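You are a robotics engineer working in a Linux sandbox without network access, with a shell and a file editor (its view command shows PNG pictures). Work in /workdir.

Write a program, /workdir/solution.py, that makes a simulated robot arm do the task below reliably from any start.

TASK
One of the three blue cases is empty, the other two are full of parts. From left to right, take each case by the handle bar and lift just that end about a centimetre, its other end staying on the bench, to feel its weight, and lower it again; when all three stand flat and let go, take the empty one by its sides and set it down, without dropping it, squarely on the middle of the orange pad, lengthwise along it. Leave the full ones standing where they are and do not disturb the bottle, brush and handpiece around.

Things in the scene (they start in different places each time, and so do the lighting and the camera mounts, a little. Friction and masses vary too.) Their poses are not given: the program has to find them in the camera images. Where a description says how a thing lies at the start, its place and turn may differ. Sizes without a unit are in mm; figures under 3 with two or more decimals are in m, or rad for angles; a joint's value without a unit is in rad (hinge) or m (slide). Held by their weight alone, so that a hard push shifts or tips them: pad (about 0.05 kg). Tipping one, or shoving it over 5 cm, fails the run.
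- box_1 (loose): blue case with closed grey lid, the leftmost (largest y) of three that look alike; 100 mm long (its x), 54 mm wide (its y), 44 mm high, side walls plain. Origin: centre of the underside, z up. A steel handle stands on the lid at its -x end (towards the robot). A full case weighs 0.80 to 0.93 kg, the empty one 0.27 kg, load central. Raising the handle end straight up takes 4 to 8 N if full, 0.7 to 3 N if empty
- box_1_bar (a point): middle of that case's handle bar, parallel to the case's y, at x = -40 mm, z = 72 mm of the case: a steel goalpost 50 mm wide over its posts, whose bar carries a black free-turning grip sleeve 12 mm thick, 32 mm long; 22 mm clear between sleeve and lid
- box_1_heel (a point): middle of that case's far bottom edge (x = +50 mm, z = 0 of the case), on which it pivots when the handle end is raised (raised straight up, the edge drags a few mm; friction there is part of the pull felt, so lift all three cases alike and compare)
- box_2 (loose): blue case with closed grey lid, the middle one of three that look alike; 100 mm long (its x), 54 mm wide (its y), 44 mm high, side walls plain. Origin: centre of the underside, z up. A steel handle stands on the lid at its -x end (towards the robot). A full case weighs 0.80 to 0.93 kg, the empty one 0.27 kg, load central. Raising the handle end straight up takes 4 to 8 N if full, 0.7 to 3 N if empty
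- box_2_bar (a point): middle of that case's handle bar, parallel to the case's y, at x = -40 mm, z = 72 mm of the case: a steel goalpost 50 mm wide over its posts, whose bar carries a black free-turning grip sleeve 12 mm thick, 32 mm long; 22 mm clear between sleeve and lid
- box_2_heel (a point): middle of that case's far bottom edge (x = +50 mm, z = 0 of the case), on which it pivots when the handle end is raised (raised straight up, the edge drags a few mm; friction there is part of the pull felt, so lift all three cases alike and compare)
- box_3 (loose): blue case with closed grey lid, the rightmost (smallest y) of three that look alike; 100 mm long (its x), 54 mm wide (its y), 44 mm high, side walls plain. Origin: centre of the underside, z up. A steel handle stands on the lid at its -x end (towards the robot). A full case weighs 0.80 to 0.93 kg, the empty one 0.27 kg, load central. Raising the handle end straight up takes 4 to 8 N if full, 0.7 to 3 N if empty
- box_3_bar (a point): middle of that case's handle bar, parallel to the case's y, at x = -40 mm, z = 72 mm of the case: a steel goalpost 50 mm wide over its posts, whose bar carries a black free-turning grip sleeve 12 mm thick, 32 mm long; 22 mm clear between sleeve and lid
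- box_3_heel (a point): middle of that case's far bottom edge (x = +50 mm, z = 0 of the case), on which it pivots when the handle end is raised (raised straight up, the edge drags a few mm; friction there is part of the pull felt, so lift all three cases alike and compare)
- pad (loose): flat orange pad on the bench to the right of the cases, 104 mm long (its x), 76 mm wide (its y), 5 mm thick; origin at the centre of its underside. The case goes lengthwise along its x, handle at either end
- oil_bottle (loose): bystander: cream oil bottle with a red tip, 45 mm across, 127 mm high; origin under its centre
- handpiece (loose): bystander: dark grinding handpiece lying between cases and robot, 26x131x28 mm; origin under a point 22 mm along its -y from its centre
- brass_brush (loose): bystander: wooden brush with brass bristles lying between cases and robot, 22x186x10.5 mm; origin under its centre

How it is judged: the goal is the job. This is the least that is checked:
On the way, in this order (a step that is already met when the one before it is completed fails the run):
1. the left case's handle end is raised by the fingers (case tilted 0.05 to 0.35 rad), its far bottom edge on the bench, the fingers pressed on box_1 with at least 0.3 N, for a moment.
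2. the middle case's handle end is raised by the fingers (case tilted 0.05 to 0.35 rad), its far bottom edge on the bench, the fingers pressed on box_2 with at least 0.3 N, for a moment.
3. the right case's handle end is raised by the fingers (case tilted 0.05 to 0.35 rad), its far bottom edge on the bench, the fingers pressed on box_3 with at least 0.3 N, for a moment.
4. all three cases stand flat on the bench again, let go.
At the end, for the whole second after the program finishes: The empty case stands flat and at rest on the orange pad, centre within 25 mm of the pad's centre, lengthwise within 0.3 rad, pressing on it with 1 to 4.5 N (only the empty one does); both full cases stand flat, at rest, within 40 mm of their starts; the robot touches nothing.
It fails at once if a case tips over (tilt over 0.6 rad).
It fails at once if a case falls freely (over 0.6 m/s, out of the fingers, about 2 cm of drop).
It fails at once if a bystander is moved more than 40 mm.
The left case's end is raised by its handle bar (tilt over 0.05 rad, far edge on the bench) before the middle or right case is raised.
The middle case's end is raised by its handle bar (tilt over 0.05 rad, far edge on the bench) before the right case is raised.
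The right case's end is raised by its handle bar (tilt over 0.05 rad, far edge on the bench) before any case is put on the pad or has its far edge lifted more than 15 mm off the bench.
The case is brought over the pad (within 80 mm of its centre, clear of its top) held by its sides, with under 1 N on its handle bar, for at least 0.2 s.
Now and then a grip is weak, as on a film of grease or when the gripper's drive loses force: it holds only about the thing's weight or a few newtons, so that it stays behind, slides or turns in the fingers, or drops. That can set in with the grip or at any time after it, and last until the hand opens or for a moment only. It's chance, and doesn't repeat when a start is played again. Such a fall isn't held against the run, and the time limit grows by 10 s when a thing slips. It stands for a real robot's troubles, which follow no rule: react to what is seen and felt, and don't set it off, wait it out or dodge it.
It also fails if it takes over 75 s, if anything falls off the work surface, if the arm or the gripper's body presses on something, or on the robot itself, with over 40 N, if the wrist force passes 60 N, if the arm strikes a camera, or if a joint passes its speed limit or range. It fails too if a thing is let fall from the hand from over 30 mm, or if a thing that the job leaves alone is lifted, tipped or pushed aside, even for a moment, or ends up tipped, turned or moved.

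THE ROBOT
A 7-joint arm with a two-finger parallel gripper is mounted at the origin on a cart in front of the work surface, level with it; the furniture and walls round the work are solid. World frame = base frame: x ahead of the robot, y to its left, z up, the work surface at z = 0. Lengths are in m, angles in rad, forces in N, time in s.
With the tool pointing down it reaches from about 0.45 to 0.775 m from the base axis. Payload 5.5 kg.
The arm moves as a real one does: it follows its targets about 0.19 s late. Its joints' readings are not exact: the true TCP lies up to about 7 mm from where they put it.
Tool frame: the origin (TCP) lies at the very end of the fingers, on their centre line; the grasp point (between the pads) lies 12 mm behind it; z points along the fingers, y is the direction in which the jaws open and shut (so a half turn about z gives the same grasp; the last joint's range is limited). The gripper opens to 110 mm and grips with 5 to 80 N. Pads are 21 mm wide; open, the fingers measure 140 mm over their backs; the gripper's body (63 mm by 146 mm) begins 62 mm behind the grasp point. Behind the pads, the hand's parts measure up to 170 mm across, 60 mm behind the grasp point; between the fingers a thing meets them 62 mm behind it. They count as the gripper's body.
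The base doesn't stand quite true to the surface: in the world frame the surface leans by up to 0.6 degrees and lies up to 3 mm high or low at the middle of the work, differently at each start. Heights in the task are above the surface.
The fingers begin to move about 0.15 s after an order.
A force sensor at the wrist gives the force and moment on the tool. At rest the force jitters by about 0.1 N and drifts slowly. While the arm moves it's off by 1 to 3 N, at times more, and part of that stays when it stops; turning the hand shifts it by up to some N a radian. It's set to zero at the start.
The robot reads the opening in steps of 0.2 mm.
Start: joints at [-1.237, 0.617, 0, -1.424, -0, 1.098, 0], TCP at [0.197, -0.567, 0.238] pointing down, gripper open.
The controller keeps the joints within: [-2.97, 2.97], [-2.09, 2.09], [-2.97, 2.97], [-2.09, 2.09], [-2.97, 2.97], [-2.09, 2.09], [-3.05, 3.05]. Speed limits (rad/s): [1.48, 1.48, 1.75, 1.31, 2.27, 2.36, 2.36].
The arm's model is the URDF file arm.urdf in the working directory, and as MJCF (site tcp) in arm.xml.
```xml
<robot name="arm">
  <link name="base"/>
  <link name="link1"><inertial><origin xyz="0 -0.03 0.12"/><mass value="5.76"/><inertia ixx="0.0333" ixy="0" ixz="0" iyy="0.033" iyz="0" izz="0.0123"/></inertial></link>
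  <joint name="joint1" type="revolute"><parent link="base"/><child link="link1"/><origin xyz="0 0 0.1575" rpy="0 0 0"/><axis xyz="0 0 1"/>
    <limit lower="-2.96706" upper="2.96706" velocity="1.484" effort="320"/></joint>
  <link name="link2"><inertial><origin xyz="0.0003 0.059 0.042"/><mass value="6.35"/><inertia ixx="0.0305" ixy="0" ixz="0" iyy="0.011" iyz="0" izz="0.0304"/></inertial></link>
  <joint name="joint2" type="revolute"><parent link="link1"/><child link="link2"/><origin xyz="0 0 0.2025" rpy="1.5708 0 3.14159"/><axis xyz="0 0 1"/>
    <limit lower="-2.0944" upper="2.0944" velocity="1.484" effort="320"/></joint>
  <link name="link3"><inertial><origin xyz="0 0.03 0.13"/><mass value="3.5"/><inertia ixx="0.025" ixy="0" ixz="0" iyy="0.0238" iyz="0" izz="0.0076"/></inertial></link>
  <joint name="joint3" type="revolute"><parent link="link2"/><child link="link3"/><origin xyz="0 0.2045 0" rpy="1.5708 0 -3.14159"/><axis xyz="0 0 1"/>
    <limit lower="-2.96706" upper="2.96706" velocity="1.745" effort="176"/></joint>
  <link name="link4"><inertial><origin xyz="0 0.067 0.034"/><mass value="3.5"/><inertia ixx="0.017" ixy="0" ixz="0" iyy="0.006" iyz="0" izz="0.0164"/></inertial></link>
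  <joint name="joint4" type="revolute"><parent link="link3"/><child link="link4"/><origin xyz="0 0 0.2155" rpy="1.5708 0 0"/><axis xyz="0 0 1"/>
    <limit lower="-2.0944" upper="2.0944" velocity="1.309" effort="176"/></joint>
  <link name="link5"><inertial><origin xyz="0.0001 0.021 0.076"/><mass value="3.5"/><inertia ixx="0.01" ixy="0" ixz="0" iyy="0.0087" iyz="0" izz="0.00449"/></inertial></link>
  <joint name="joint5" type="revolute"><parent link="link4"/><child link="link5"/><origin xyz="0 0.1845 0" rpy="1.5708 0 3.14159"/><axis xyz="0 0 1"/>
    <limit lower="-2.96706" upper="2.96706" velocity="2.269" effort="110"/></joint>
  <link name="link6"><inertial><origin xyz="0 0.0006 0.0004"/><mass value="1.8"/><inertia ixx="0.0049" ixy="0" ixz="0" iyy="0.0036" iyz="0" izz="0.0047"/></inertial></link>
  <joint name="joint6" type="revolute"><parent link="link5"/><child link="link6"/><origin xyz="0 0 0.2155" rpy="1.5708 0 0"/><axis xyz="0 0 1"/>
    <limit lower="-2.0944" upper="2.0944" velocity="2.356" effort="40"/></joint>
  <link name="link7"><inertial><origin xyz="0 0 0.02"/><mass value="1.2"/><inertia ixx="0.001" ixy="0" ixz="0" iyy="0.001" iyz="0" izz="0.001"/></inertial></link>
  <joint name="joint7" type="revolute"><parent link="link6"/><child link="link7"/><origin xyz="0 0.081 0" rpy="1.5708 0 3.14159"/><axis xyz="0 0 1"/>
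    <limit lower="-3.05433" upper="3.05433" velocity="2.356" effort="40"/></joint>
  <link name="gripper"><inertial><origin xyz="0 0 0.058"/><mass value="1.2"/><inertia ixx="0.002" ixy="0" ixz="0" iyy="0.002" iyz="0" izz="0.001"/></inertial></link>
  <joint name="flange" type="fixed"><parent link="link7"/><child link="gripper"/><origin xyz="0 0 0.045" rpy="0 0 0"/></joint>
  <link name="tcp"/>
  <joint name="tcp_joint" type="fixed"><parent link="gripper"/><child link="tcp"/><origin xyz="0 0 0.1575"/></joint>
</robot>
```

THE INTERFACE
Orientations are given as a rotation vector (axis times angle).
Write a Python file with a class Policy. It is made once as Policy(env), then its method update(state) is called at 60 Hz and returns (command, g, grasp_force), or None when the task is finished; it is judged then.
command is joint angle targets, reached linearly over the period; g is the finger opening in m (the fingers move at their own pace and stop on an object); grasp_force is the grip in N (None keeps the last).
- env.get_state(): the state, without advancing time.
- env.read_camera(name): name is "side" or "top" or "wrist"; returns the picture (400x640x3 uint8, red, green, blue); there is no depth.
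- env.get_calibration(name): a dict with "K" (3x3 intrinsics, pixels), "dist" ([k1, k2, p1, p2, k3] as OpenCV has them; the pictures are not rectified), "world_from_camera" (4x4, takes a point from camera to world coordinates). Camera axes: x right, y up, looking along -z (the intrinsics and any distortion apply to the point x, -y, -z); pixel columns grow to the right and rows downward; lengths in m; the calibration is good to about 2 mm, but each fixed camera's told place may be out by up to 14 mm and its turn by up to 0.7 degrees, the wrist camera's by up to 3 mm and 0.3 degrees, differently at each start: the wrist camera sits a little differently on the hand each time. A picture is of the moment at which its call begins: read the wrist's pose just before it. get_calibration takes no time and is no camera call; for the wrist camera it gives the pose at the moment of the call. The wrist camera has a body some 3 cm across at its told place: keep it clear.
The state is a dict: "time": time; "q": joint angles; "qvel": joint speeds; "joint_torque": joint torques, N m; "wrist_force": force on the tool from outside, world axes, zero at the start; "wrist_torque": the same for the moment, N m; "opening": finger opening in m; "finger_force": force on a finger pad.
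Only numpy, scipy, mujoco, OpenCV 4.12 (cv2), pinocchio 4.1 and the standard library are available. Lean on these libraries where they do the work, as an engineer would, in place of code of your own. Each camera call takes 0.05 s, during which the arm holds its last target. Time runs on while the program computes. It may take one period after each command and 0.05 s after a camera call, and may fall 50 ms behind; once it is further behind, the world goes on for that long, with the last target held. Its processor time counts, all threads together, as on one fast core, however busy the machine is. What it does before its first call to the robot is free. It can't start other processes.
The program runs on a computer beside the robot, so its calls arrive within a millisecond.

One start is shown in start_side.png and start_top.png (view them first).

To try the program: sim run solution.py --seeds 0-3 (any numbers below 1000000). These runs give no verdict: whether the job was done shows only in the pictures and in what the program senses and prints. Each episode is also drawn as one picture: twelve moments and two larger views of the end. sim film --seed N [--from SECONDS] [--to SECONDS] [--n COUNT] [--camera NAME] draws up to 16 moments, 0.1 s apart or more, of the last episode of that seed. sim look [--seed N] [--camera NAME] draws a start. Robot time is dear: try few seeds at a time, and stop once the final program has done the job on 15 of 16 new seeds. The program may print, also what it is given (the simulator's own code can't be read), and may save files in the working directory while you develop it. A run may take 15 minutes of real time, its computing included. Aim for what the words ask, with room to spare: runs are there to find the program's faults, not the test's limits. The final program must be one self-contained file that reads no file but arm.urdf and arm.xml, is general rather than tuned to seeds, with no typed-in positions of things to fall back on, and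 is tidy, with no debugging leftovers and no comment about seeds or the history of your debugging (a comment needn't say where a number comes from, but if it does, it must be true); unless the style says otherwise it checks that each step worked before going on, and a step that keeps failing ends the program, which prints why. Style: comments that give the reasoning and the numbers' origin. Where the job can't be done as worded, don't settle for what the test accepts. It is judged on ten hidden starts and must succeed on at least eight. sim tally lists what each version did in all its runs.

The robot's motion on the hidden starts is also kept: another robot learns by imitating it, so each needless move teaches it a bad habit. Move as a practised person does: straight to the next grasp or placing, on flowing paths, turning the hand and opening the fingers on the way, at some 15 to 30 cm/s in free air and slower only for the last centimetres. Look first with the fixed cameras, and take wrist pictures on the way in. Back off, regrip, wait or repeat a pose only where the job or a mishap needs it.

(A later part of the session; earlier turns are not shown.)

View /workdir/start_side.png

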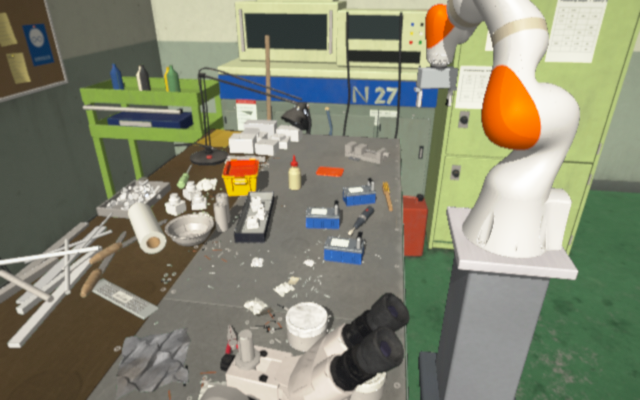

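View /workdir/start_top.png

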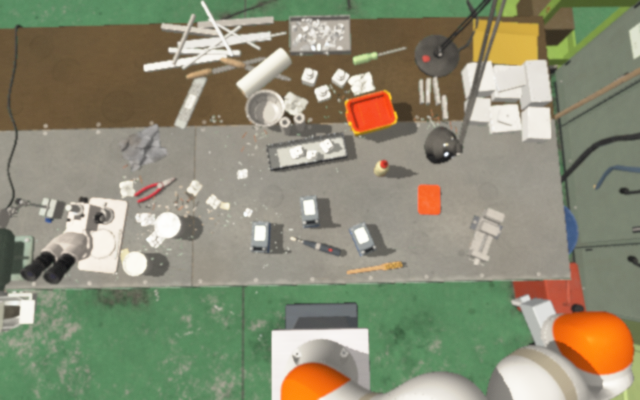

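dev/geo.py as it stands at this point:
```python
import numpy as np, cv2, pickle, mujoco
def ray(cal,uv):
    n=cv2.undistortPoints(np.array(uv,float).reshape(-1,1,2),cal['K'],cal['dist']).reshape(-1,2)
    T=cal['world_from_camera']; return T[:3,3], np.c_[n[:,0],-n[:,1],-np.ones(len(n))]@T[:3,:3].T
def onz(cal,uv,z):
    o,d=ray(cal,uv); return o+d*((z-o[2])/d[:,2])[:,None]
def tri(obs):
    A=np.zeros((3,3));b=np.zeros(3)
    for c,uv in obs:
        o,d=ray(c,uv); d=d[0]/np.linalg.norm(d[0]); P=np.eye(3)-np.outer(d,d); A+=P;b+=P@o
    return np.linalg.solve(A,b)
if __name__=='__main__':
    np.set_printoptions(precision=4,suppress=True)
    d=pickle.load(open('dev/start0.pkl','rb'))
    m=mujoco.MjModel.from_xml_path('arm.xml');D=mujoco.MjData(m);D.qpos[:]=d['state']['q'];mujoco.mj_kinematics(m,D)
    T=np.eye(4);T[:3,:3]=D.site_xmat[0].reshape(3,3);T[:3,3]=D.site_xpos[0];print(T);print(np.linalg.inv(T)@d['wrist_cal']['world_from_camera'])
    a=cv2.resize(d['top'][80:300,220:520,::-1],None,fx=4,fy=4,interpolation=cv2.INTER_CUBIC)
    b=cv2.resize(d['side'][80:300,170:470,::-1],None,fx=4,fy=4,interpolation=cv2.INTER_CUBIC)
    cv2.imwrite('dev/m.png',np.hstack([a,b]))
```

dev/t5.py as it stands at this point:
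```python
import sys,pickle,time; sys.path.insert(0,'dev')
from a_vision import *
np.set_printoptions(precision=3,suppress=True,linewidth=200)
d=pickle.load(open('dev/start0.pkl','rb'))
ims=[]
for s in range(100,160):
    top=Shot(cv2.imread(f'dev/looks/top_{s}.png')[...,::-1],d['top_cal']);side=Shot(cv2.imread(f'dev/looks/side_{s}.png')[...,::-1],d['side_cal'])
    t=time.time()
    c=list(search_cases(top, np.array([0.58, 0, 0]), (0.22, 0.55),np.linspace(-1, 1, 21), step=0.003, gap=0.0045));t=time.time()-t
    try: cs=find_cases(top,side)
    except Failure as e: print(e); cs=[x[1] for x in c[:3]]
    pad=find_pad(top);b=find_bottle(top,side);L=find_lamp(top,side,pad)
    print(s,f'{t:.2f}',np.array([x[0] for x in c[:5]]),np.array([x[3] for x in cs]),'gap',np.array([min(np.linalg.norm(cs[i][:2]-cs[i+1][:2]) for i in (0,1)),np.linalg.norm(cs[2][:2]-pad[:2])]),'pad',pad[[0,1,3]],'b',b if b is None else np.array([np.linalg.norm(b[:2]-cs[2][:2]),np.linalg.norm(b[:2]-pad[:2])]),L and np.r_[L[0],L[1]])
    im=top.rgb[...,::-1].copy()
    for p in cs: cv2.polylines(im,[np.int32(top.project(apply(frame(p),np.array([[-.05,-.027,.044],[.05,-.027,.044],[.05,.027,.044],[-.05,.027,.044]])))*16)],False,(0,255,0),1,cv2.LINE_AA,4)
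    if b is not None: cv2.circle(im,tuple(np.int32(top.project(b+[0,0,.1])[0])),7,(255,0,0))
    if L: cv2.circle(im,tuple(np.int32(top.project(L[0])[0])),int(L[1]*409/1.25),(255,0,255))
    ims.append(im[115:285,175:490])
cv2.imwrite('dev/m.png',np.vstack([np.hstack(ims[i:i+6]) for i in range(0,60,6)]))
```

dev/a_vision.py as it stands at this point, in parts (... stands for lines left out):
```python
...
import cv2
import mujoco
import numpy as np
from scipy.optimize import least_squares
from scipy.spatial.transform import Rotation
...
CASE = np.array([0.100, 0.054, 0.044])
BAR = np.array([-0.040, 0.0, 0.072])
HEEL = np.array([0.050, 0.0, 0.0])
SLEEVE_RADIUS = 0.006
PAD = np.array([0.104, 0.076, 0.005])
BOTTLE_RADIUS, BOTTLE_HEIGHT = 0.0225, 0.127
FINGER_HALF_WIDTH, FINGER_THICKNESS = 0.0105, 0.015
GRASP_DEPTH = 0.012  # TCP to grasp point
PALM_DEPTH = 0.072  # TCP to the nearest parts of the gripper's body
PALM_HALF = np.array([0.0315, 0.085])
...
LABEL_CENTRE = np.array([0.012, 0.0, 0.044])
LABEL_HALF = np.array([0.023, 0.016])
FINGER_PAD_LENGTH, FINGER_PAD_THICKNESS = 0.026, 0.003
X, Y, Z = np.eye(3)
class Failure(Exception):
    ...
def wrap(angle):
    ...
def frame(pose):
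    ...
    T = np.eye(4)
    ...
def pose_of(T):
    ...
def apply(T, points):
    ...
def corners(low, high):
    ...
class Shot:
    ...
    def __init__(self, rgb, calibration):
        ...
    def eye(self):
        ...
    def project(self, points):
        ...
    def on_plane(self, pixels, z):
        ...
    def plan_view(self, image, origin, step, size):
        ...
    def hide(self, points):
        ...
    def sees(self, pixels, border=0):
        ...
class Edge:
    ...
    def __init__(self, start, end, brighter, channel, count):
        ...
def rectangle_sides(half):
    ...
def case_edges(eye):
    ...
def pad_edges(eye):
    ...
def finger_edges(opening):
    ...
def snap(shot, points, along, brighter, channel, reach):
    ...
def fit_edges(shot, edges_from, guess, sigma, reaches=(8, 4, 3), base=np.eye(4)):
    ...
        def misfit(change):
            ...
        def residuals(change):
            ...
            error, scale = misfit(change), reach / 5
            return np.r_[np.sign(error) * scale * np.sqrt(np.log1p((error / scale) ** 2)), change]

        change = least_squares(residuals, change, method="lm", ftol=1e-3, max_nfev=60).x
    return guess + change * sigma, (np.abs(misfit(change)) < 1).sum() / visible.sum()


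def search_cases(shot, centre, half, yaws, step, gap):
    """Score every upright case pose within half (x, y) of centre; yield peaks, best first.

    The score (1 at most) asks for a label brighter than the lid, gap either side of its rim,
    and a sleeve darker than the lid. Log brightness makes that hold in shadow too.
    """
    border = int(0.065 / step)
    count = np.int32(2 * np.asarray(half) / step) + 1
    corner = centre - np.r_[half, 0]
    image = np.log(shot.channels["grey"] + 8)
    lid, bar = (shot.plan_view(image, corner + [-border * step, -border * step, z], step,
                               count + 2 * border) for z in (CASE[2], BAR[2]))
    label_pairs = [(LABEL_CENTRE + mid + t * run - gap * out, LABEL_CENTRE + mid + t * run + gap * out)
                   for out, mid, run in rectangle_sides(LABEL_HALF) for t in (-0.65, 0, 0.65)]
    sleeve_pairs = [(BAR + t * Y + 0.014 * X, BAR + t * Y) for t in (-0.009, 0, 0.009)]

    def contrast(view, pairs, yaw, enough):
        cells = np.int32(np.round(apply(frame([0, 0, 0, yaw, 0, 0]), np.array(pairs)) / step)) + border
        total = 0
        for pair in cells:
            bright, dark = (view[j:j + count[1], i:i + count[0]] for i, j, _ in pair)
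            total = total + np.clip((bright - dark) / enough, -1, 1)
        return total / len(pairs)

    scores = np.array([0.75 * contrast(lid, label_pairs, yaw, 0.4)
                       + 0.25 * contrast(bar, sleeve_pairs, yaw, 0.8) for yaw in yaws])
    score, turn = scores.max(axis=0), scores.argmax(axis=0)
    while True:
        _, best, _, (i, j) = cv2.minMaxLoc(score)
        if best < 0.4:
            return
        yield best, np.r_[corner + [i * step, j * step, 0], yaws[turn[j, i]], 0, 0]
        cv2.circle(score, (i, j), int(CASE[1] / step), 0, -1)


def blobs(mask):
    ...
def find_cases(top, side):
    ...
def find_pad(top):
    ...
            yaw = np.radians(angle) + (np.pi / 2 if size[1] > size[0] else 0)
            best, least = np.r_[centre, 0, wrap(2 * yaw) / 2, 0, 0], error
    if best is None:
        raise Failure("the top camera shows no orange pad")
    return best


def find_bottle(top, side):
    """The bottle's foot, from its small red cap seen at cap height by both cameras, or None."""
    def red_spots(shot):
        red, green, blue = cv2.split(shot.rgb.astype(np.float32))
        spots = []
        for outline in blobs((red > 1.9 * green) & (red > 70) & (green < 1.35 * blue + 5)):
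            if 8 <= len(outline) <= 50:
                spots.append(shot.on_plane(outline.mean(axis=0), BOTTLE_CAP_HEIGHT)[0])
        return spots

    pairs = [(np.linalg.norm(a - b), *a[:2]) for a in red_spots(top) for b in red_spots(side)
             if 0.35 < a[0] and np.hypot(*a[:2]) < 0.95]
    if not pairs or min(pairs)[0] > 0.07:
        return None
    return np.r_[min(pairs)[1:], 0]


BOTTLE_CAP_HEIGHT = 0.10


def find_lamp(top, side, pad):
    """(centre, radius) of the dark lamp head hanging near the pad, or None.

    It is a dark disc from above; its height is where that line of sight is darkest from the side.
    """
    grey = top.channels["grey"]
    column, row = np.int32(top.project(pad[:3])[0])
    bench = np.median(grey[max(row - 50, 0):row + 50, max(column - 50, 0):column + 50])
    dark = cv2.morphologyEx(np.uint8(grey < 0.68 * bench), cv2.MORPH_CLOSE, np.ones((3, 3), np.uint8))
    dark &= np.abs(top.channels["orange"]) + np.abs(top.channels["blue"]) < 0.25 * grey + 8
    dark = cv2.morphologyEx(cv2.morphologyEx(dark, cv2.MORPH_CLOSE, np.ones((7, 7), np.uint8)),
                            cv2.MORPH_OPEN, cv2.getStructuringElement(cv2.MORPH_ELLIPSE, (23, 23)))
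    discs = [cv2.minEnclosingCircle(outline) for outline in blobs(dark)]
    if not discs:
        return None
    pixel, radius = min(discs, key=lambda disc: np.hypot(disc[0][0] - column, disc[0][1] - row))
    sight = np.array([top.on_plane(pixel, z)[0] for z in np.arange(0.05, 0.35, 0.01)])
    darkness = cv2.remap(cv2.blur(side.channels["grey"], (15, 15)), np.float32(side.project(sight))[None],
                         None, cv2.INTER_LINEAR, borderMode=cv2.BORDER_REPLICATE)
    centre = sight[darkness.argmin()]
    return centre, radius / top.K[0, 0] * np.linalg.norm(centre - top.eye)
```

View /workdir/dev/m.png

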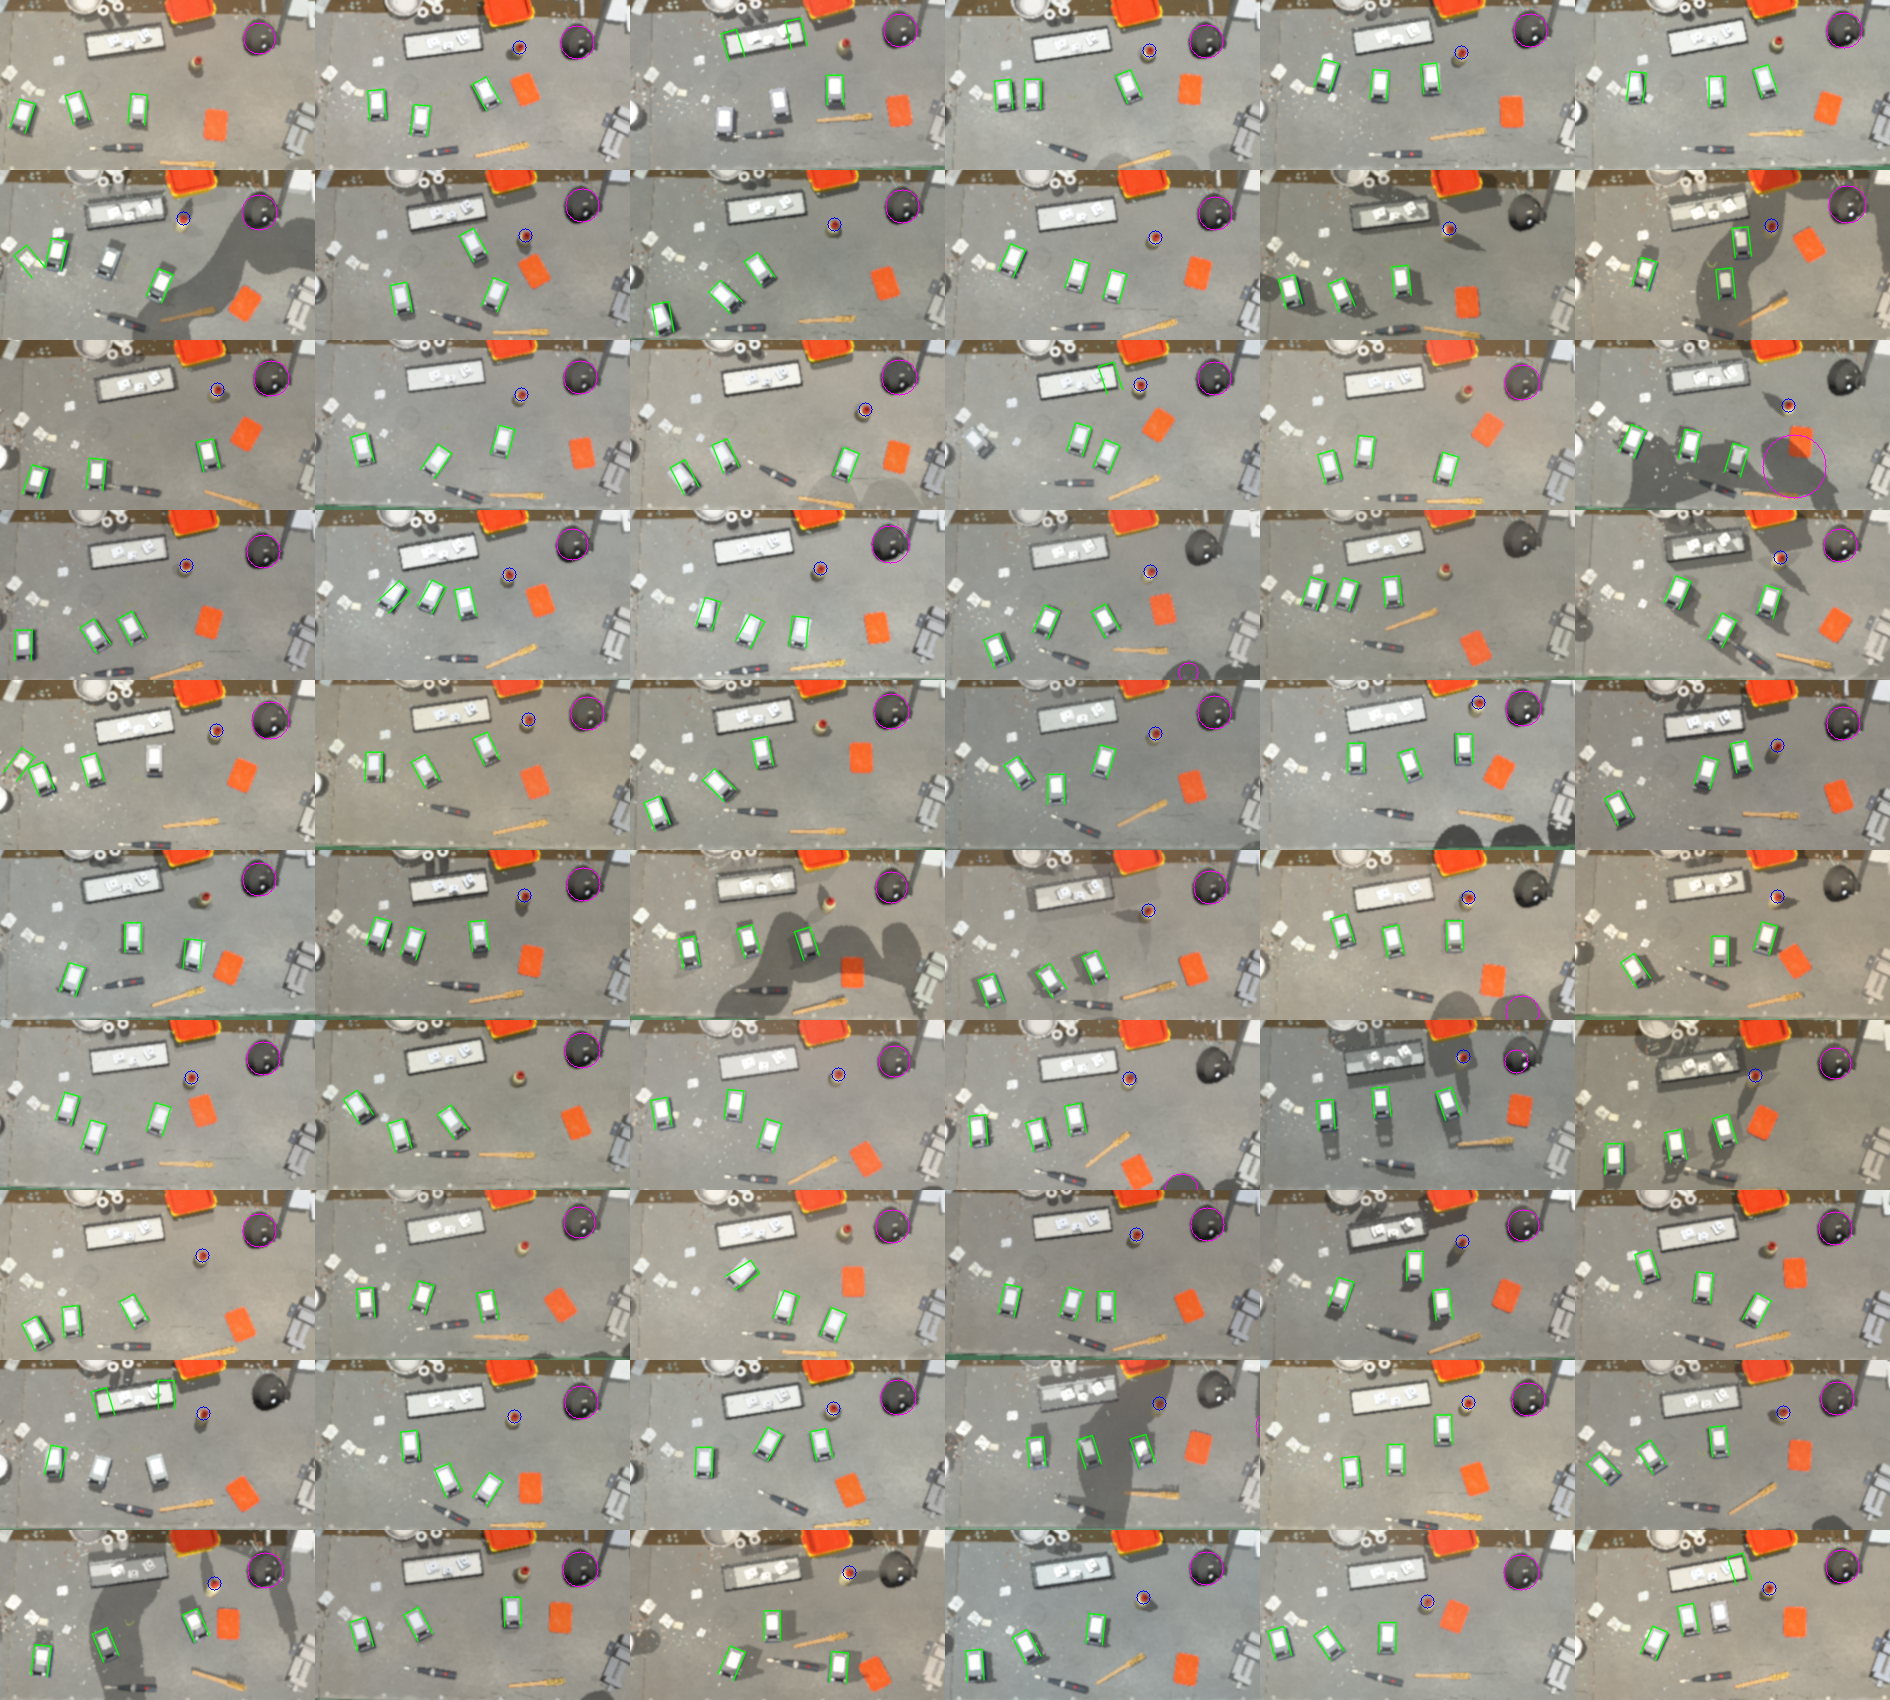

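```bash
cd /workdir; cat > dev/reg.py <<'E'
import cv2,numpy as np,pickle
d=pickle.load(open('dev/start0.pkl','rb'))
sift=cv2.SIFT_create(contrastThreshold=0.02);out={}
for cam,poly in (('top',[(0,0),(550,0),(560,280),(0,290)]),('side',[(170,130),(410,130),(410,330),(60,330)])):
    mask=np.zeros((400,640),np.uint8);cv2.fillPoly(mask,[np.int32(poly)],255)
    k0,d0=sift.detectAndCompute(cv2.cvtColor(d[cam],cv2.COLOR_RGB2GRAY),mask)
    for s in range(100,160):
        im=cv2.imread(f'dev/looks/{cam}_{s}.png')[...,::-1].copy()
        k,dd=sift.detectAndCompute(cv2.cvtColor(im,cv2.COLOR_RGB2GRAY),None)
        m=[a for a,b in cv2.BFMatcher().knnMatch(d0,dd,k=2) if a.distance<.8*b.distance]
        A,inl=cv2.estimateAffine2D(np.float32([k[a.trainIdx].pt for a in m]),np.float32([k0[a.queryIdx].pt for a in m]),ransacReprojThreshold=2)
        # express as a changed calibration, so that the picture is not resampled
        c=d[cam+'_cal'];T=c['world_from_camera']
        import sys; sys.path.insert(0,'dev'); from geo import onz
        uv0=np.float32([k0[a.queryIdx].pt for a in m])[inl[:,0]>0];Ai=cv2.invertAffineTransform(A)
        P=onz(c,uv0,.02);uv=uv0@Ai[:,:2].T+Ai[:,2]
        Tc=np.linalg.inv(T@np.diag([1,-1,-1,1.]))
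        ok,r,t=cv2.solvePnP(P,uv,c['K'],c['dist'],cv2.Rodrigues(Tc[:3,:3])[0],Tc[:3,3].copy().reshape(3,1),True)
        Tc=np.eye(4);Tc[:3,:3]=cv2.Rodrigues(r)[0];Tc[:3,3]=t[:,0]
        out[cam,s]=(im,dict(K=c['K'],dist=c['dist'],world_from_camera=np.linalg.inv(Tc)@np.diag([1,-1,-1,1.])))
        if inl.sum()<15: print(cam,s,inl.sum())
pickle.dump(out,open('dev/looks.pkl','wb'))
E
python3 dev/reg.py
python3 - <<'E'
import re
s=open('/workdir/dev/a_vision.py').read()
a=s.index('    label_pairs = [');b=s.index('    score, turn = ')
s=s[:a]+'''    # Each test: a view, (brighter, darker) pairs of points, and the log contrast that fully counts.
    tests = [(lid, [(LABEL_CENTRE + mid + t * run - gap * out, LABEL_CENTRE + mid + t * run + gap * out)
                    for t in (-0.65, 0, 0.65)], label_contrast)
             for out, mid, run in rectangle_sides(LABEL_HALF)]
    tests.append((bar, [(BAR + t * Y + 0.014 * X, BAR + t * Y) for t in (-0.009, 0, 0.009)], 0.8))

    def mark(view, pairs, enough, yaw):
        cells = np.int32(np.round(apply(frame([0, 0, 0, yaw, 0, 0]), np.array(pairs)) / step)) + border
        total = 0
        for pair in cells:
            bright, dark = (view[j:j + count[1], i:i + count[0]] for i, j, _ in pair)
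            total = total + np.tanh((bright - dark) / enough)
        return total / len(pairs)

    marks = np.array([[mark(*test, yaw) for test in tests] for yaw in yaws])
    scores = (marks.mean(axis=1) + marks.min(axis=1) + marks[:, -1]) / 3
'''+s[b:]
s=s.replace('yaws, step, gap):','yaws, step, gap, label_contrast):').replace('step=0.003, gap=0.0045)','step=0.003, gap=0.0045, label_contrast=0.15)').replace('if best < 0.4','if best < 0.3')
a=s.index('def find_bottle')
s=s[:a]+'''def find_bottle(top, side):
    """The bottle's foot, or None: a small red spot (its cap) above cream in the side view."""
    red, green, blue = cv2.split(top.rgb.astype(np.float32))
    spots = [outline.mean(axis=0) for outline in blobs((red > 1.5 * green) & (red > 50)) if 8 <= len(outline) <= 50]
    red, green, blue = cv2.split(side.rgb.astype(np.float32))
    cream = cv2.blur(np.float32((green > 1.12 * blue) & (green < 2 * blue) & (np.abs(red - green) < 0.15 * green)), (7, 13))
    cap = cv2.dilate(np.uint8((red > 1.9 * green) & (red > 50)), np.ones((25, 25), np.uint8))
    cream = cv2.dilate(cream, np.ones((25, 25), np.uint8))
    best, most = None, 0.7
    for spot in spots:
        point = top.on_plane(spot, 0.85 * BOTTLE_HEIGHT)[0]
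        pixels = side.project([point, point * [1, 1, 0.4]])
        if point[0] > 0.35 and np.hypot(*point[:2]) < 0.9 and side.sees(pixels).all():
            (i, j), (k, l) = np.int32(pixels)
            if cap[j, i] and cream[l, k] > most:
                best, most = point * [1, 1, 0], cream[l, k]
    return best


def find_lamp(top, side, pad):
    """(centre, radius) of the dark lamp head hanging near the pad, or None."""
    grey = np.uint8(50 * np.log(top.channels["grey"] / 2 + 4))
    circles = cv2.HoughCircles(cv2.GaussianBlur(grey, (0, 0), 1), cv2.HOUGH_GRADIENT, 1, 15, param1=40, param2=12, minRadius=14, maxRadius=22)
    ring = np.exp(2j * np.pi * np.arange(24) / 24)
    ring = np.c_[ring.real, ring.imag]
    best, most = None, 5
    for *pixel, radius in [] if circles is None else circles[0]:
        inner, outer = (cv2.remap(grey, np.float32(pixel + k * radius * ring)[None], None, cv2.INTER_LINEAR).astype(float) for k in (0.7, 1.3))
        darker = np.percentile(outer - inner, 25)
        if darker > most and np.linalg.norm(top.on_plane(pixel, 0.15)[0, :2] - pad[:2]) < 0.3:
            best, most = (pixel, radius), darker
    if best is None:
        return None
    pixel, radius = best
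    sight = np.array([top.on_plane(pixel, z)[0] for z in np.arange(0.05, 0.35, 0.01)])
    darkness = cv2.remap(cv2.blur(side.rgb.max(axis=2), (15, 15)), np.float32(side.project(sight))[None],
                         None, cv2.INTER_LINEAR, borderMode=cv2.BORDER_REPLICATE)
    centre = sight[darkness.argmin()]
    return centre, radius / top.K[0, 0] * np.linalg.norm(centre - top.eye)
'''
open('/workdir/dev/a_vision.py','w').write(s)
t=open('/workdir/dev/t5.py').read()
t=re.sub(r"    top=Shot.*","    top=Shot(*LK['top',s]);side=Shot(*LK['side',s])",t).replace("ims=[]","ims=[];LK=pickle.load(open('dev/looks.pkl','rb'))").replace('gap=0.0045','gap=0.0045,label_contrast=.15')
open('/workdir/dev/t5.py','w').write(t)
E
python3 dev/t5.py
```

View /workdir/dev/m.png

```text
100 0.04 [0.746 0.728 0.72  0.532 0.509] [-0.3  0.4 -0.1] gap [0.182 0.266] pad [ 0.47  -0.28  -0.119] b [0.247 0.209] [ 0.722 -0.388  0.19   0.053]
101 0.05 [0.829 0.813 0.795 0.517 0.466] [ 0.1 -0.1  0.5] gap [0.157 0.138] pad [ 0.602 -0.257  0.377] b [0.179 0.127] [ 0.729 -0.401  0.18   0.059]
the fixed cameras show only 1 of the three cases
102 0.03 [0.781 0.758 0.754 0.571 0.53 ] [ 0.1 -0.1 -0.1] gap [0.194 0.235] pad [ 0.486 -0.418  0.076] b [0.15  0.286] [ 0.715 -0.386  0.19   0.058]
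103 0.03 [0.841 0.826 0.784 0.52  0.49 ] [0.1 0.  0.4] gap [0.096 0.215] pad [ 0.599 -0.377 -0.123] b [0.126 0.186] [ 0.728 -0.388  0.19   0.05 ]
104 0.03 [0.879 0.823 0.774 0.503 0.489] [-0.3 -0.1  0. ] gap [0.172 0.288] pad [ 0.492 -0.357 -0.025] b [0.118 0.247] None
105 0.03 [0.797 0.788 0.711 0.504 0.477] [0.1 0.1 0.2] gap [0.17  0.233] pad [ 0.496 -0.37  -0.346] b [0.13  0.274] [ 0.718 -0.401  0.18   0.065]
106 0.03 [0.765 0.748 0.74  0.66  0.653] [-0.1  0.6 -0.4] gap [0.084 0.291] pad [ 0.455 -0.378 -0.601] b [0.224 0.337] [ 0.729 -0.375  0.19   0.064]
107 0.03 [0.859 0.818 0.801 0.575 0.548] [ 0.2  0.5 -0.4] gap [0.179 0.162] pad [ 0.544 -0.26   0.461] b [0.209 0.108] None
108 0.03 [0.869 0.83  0.811 0.589 0.587] [0.4 0.8 0.6] gap [0.143 0.425] pad [ 0.503 -0.373  0.288] b [0.279 0.252] [ 0.715 -0.398  0.19   0.068]
109 0.03 [0.82  0.78  0.75  0.547 0.494] [-0.4 -0.2 -0.2] gap [0.128 0.288] pad [ 0.563 -0.38  -0.269] b [0.199 0.185] None
110 0.03 [0.876 0.87  0.847 0.742 0.569] [0.3 0.4 0.1] gap [0.171 0.231] pad [ 0.459 -0.235  0.07 ] b [0.226 0.236] None
111 0.03 [0.808 0.806 0.801 0.588 0.587] [-0.3  0.1  0. ] gap [0.148 0.233] pad [ 0.637 -0.306  0.497] b [0.103 0.143] [ 0.717 -0.393  0.19   0.064]
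112 0.03 [0.868 0.865 0.861 0.609 0.559] [-0.3 -0.1  0.2] gap [0.199 0.159] pad [ 0.575 -0.346 -0.574] b [0.208 0.169] [ 0.717 -0.4    0.18   0.066]
113 0.03 [0.795 0.76  0.744 0.455 0.444] [ 0.3 -0.6 -0.2] gap [0.233 0.279] pad [ 0.498 -0.443  0.164] b [0.155 0.285] [ 0.714 -0.404  0.18   0.069]
114 0.03 [0.801 0.755 0.737 0.548 0.493] [ 0.7  0.6 -0.4] gap [0.15 0.18] pad [ 0.488 -0.424 -0.276] b [0.18  0.185] [ 0.714 -0.392  0.19   0.061]
the fixed cameras show only 0 of the three cases
115 0.03 [0.815 0.776 0.646 0.51  0.508] [-0.3 -0.4  0.8] gap [0.106 0.617] pad [ 0.606 -0.244 -0.614] b [0.572 0.132] [ 0.716 -0.403  0.18   0.069]
116 0.03 [0.813 0.769 0.766 0.448 0.413] [ 0.3 -0.1 -0.3] gap [0.126 0.2  ] pad [ 0.604 -0.322 -0.61 ] b [0.259 0.137] [ 0.72  -0.383  0.19   0.057]
117 0.03 [0.837 0.831 0.793 0.591 0.559] [-0.4 -0.2 -0.3] gap [0.162 0.23 ] pad [ 0.541 -0.278 -0.1  ] b [0.24  0.119] None
118 0.03 [0.871 0.851 0.838 0.533 0.477] [0.  0.6 0.5] gap [0.125 0.264] pad [ 0.518 -0.248 -0.301] b [0.269 0.195] [ 0.719 -0.392  0.18   0.057]
119 0.03 [0.746 0.733 0.731 0.547 0.501] [-0.5 -0.4  0.2] gap [0.117 0.258] pad [ 0.578 -0.313  0.26 ] b [0.165 0.133] [ 0.714 -0.382  0.19   0.05 ]
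120 0.03 [0.713 0.693 0.662 0.526 0.479] [-0.1 -0.3 -0.3] gap [0.152 0.261] pad [ 0.475 -0.385  0.124] b [0.208 0.27 ] [ 0.72  -0.385  0.19   0.057]
121 0.03 [0.775 0.773 0.749 0.536 0.492] [ 0.4 -0.4  0.5] gap [0.191 0.201] pad [ 0.556 -0.296  0.186] b [0.21 0.12] [ 0.724 -0.383  0.19   0.058]
122 0.03 [0.778 0.764 0.762 0.473 0.434] [-0.3 -0.3  0.1] gap [0.111 0.333] pad [ 0.406 -0.267  0.393] b [0.185 0.269] None
123 0.03 [0.844 0.844 0.825 0.651 0.58 ] [-0.4 -0.5 -0.3] gap [0.185 0.24 ] pad [ 0.489 -0.416 -0.589] b [0.136 0.283] None
124 0.03 [0.826 0.819 0.736 0.505 0.47 ] [ 0.3  0.3 -0.1] gap [0.173 0.306] pad [ 0.577 -0.332 -0.42 ] b [0.221 0.163] [ 0.718 -0.382  0.19   0.058]
125 0.03 [0.783 0.759 0.759 0.457 0.449] [0.1 0.5 0.4] gap [0.174 0.197] pad [ 0.525 -0.255  0.336] b [0.155 0.193] [ 0.716 -0.4    0.18   0.069]
126 0.03 [0.852 0.843 0.826 0.55  0.531] [0.4 0.7 0.2] gap [0.174 0.336] pad [ 0.608 -0.331 -0.025] b [0.212 0.167] [ 0.719 -0.388  0.19   0.053]
127 0.03 [0.819 0.819 0.807 0.523 0.514] [ 0.6  0.  -0.3] gap [0.137 0.311] pad [ 0.509 -0.351  0.235] b [0.185 0.208] [ 0.709 -0.391  0.19   0.064]
128 0.03 [0.854 0.841 0.839 0.53  0.515] [0.  0.3 0. ] gap [0.18  0.143] pad [ 0.55  -0.346 -0.546] b [0.143 0.224] [ 0.713 -0.397  0.19   0.064]
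the fixed cameras show only 0 of the three cases
129 0.03 [0.896 0.882 0.88  0.578 0.557] [ 0.5  0.2 -0.2] gap [0.127 0.451] pad [ 0.517 -0.429  0.33 ] b [0.241 0.263] [ 0.718 -0.394  0.19   0.057]
130 0.03 [0.829 0.814 0.807 0.541 0.529] [-0.4  0.  -0.3] gap [0.214 0.126] pad [ 0.463 -0.323 -0.436] b [0.185 0.239] None
131 0.03 [0.879 0.879 0.866 0.604 0.565] [-0.3 -0.3  0.1] gap [0.119 0.196] pad [ 0.498 -0.253 -0.185] b [0.193 0.203] [ 0.72  -0.395  0.18   0.06 ]
132 0.03 [0.826 0.649 0.614 0.561 0.557] [0.2 0.3 0.3] gap [0.195 0.181] pad [ 0.469 -0.303  0.001] b [0.149 0.238] [ 0.719 -0.389  0.19   0.054]
133 0.03 [0.757 0.734 0.698 0.596 0.512] [0.3 0.6 0.4] gap [0.156 0.333] pad [ 0.485 -0.37   0.29 ] b [0.244 0.242] [ 0.716 -0.384  0.19   0.05 ]
134 0.03 [0.847 0.833 0.684 0.534 0.437] [ 0.3  0.2 -0.1] gap [0.172 0.197] pad [ 0.456 -0.294 -0.137] b [0.117 0.272] None
135 0.03 [0.822 0.805 0.79  0.599 0.555] [ 0.6 -0.1 -0.3] gap [0.159 0.128] pad [ 0.496 -0.276  0.58 ] b [0.13  0.211] [ 0.717 -0.404  0.18   0.07 ]
136 0.03 [0.765 0.764 0.747 0.507 0.48 ] [-0.2 -0.3 -0.3] gap [0.132 0.155] pad [ 0.578 -0.224  0.313] b [0.165 0.103] [ 0.716 -0.399  0.18   0.066]
the fixed cameras show only 0 of the three cases
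137 0.03 [0.856 0.848 0.841 0.545 0.517] [0.6 0.6 0.3] gap [0.168 0.592] pad [ 0.518 -0.406  0.337] b [0.434 0.243] [ 0.716 -0.403  0.18   0.068]
138 0.03 [0.742 0.738 0.714 0.457 0.448] [ 0.2 -0.1 -0.3] gap [0.157 0.331] pad [ 0.431 -0.332  0.516] b [0.295 0.285] None
139 0.03 [0.826 0.814 0.803 0.484 0.462] [0.2 0.3 0.2] gap [0.134 0.273] pad [ 0.395 -0.171  0.468] b [0.218 0.299] None
140 0.03 [0.832 0.828 0.821 0.646 0.595] [0.1 0.1 0.3] gap [0.186 0.244] pad [ 0.579 -0.427 -0.2  ] b [0.145 0.253] [ 0.713 -0.392  0.19   0.063]
141 0.03 [0.843 0.842 0.838 0.637 0.633] [0.1 0.1 1. ] gap [0.073 0.281] pad [ 0.562 -0.186 -0.448] b [0.351 0.142] None
the fixed cameras show only 0 of the three cases
142 0.03 [0.809 0.787 0.769 0.455 0.451] [0.5 0.1 0.5] gap [0.119 0.359] pad [ 0.449 -0.361  0.385] b [0.283 0.25 ] [ 0.716 -0.393  0.19   0.06 ]
143 0.03 [0.79  0.785 0.775 0.477 0.453] [ 0.1 -0.3  0.1] gap [0.189 0.249] pad [ 0.476 -0.355  0.543] b [0.224 0.23 ] [ 0.712 -0.4    0.18   0.069]
144 0.03 [0.734 0.679 0.637 0.473 0.444] [-0.7 -0.3 -0.5] gap [0.171 0.167] pad [ 0.575 -0.3   -0.024] b [0.31  0.162] [ 0.718 -0.406  0.18   0.068]
the fixed cameras show only 0 of the three cases
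145 0.03 [0.871 0.858 0.854 0.521 0.488] [-0.2 -0.2  0. ] gap [0.204 0.284] pad [ 0.482 -0.375  0.398] b [0.247 0.289] [ 0.719 -0.388  0.19   0.054]
146 0.03 [0.816 0.807 0.786 0.665 0.599] [-0.3 -0.1  0.1] gap [0.161 0.229] pad [ 0.517 -0.369 -0.439] b [0.208 0.231] None
the fixed cameras show only 0 of the three cases
147 0.03 [0.865 0.862 0.858 0.543 0.528] [ 0.3 -0.1 -0.5] gap [0.189 0.189] pad [ 0.618 -0.298 -0.026] b [0.208 0.113] [ 0.72  -0.406  0.18   0.068]
the fixed cameras show only 0 of the three cases
148 0.03 [0.796 0.79  0.763 0.565 0.559] [ 0.  -0.3  0.3] gap [0.157 0.299] pad [ 0.419 -0.328  0.562] b [0.23  0.289] None
149 0.03 [0.85  0.832 0.818 0.509 0.479] [ 0.1  0.5 -0.5] gap [0.138 0.146] pad [ 0.466 -0.261  0.014] b [0.243 0.23 ] [ 0.713 -0.38   0.19   0.05 ]
150 0.03 [0.817 0.802 0.787 0.542 0.51 ] [-0.1 -0.5  0.2] gap [0.18  0.178] pad [ 0.446 -0.259  0.338] b [0.113 0.265] None
151 0.03 [0.735 0.659 0.641 0.618 0.541] [0.1 0.3 0.3] gap [0.174 0.196] pad [ 0.568 -0.377 -0.287] b [0.153 0.192] [ 0.716 -0.403  0.18   0.069]
152 0.03 [0.813 0.803 0.8   0.503 0.436] [0.1 0.  0.1] gap [0.15  0.193] pad [ 0.487 -0.255  0.317] b [0.103 0.236] None
153 0.03 [0.807 0.782 0.767 0.526 0.481] [0.8 0.6 0.1] gap [0.164 0.276] pad [ 0.573 -0.307 -0.085] b [0.222 0.142] [ 0.718 -0.389  0.19   0.057]
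154 0.03 [0.833 0.831 0.815 0.632 0.577] [-0.1  0.4  0.5] gap [0.217 0.116] pad [ 0.584 -0.314 -0.012] b [0.138 0.128] [ 0.72  -0.395  0.19   0.061]
155 0.03 [0.859 0.853 0.843 0.531 0.53 ] [-0.1  0.5  0.1] gap [0.133 0.168] pad [ 0.595 -0.37  -0.066] b [0.127 0.19 ] None
156 0.03 [0.816 0.814 0.777 0.581 0.521] [-0.4  0.  -0.1] gap [0.183 0.129] pad [ 0.411 -0.35   0.443] b [0.309 0.337] None
157 0.03 [0.854 0.846 0.837 0.637 0.613] [ 0.1  0.5 -0.1] gap [0.179 0.333] pad [ 0.421 -0.358 -0.183] b [0.184 0.268] None
158 0.03 [0.747 0.746 0.743 0.44  0.427] [0.3 0.6 0. ] gap [0.165 0.242] pad [ 0.61  -0.202 -0.374] b [0.172 0.099] [ 0.721 -0.384  0.19   0.054]
the fixed cameras show only 0 of the three cases
159 0.03 [0.78  0.772 0.765 0.525 0.49 ] [-0.5  0.1  0.1] gap [0.108 0.258] pad [ 0.58  -0.261 -0.059] b [0.179 0.134] [ 0.712 -0.395  0.19   0.069]
```

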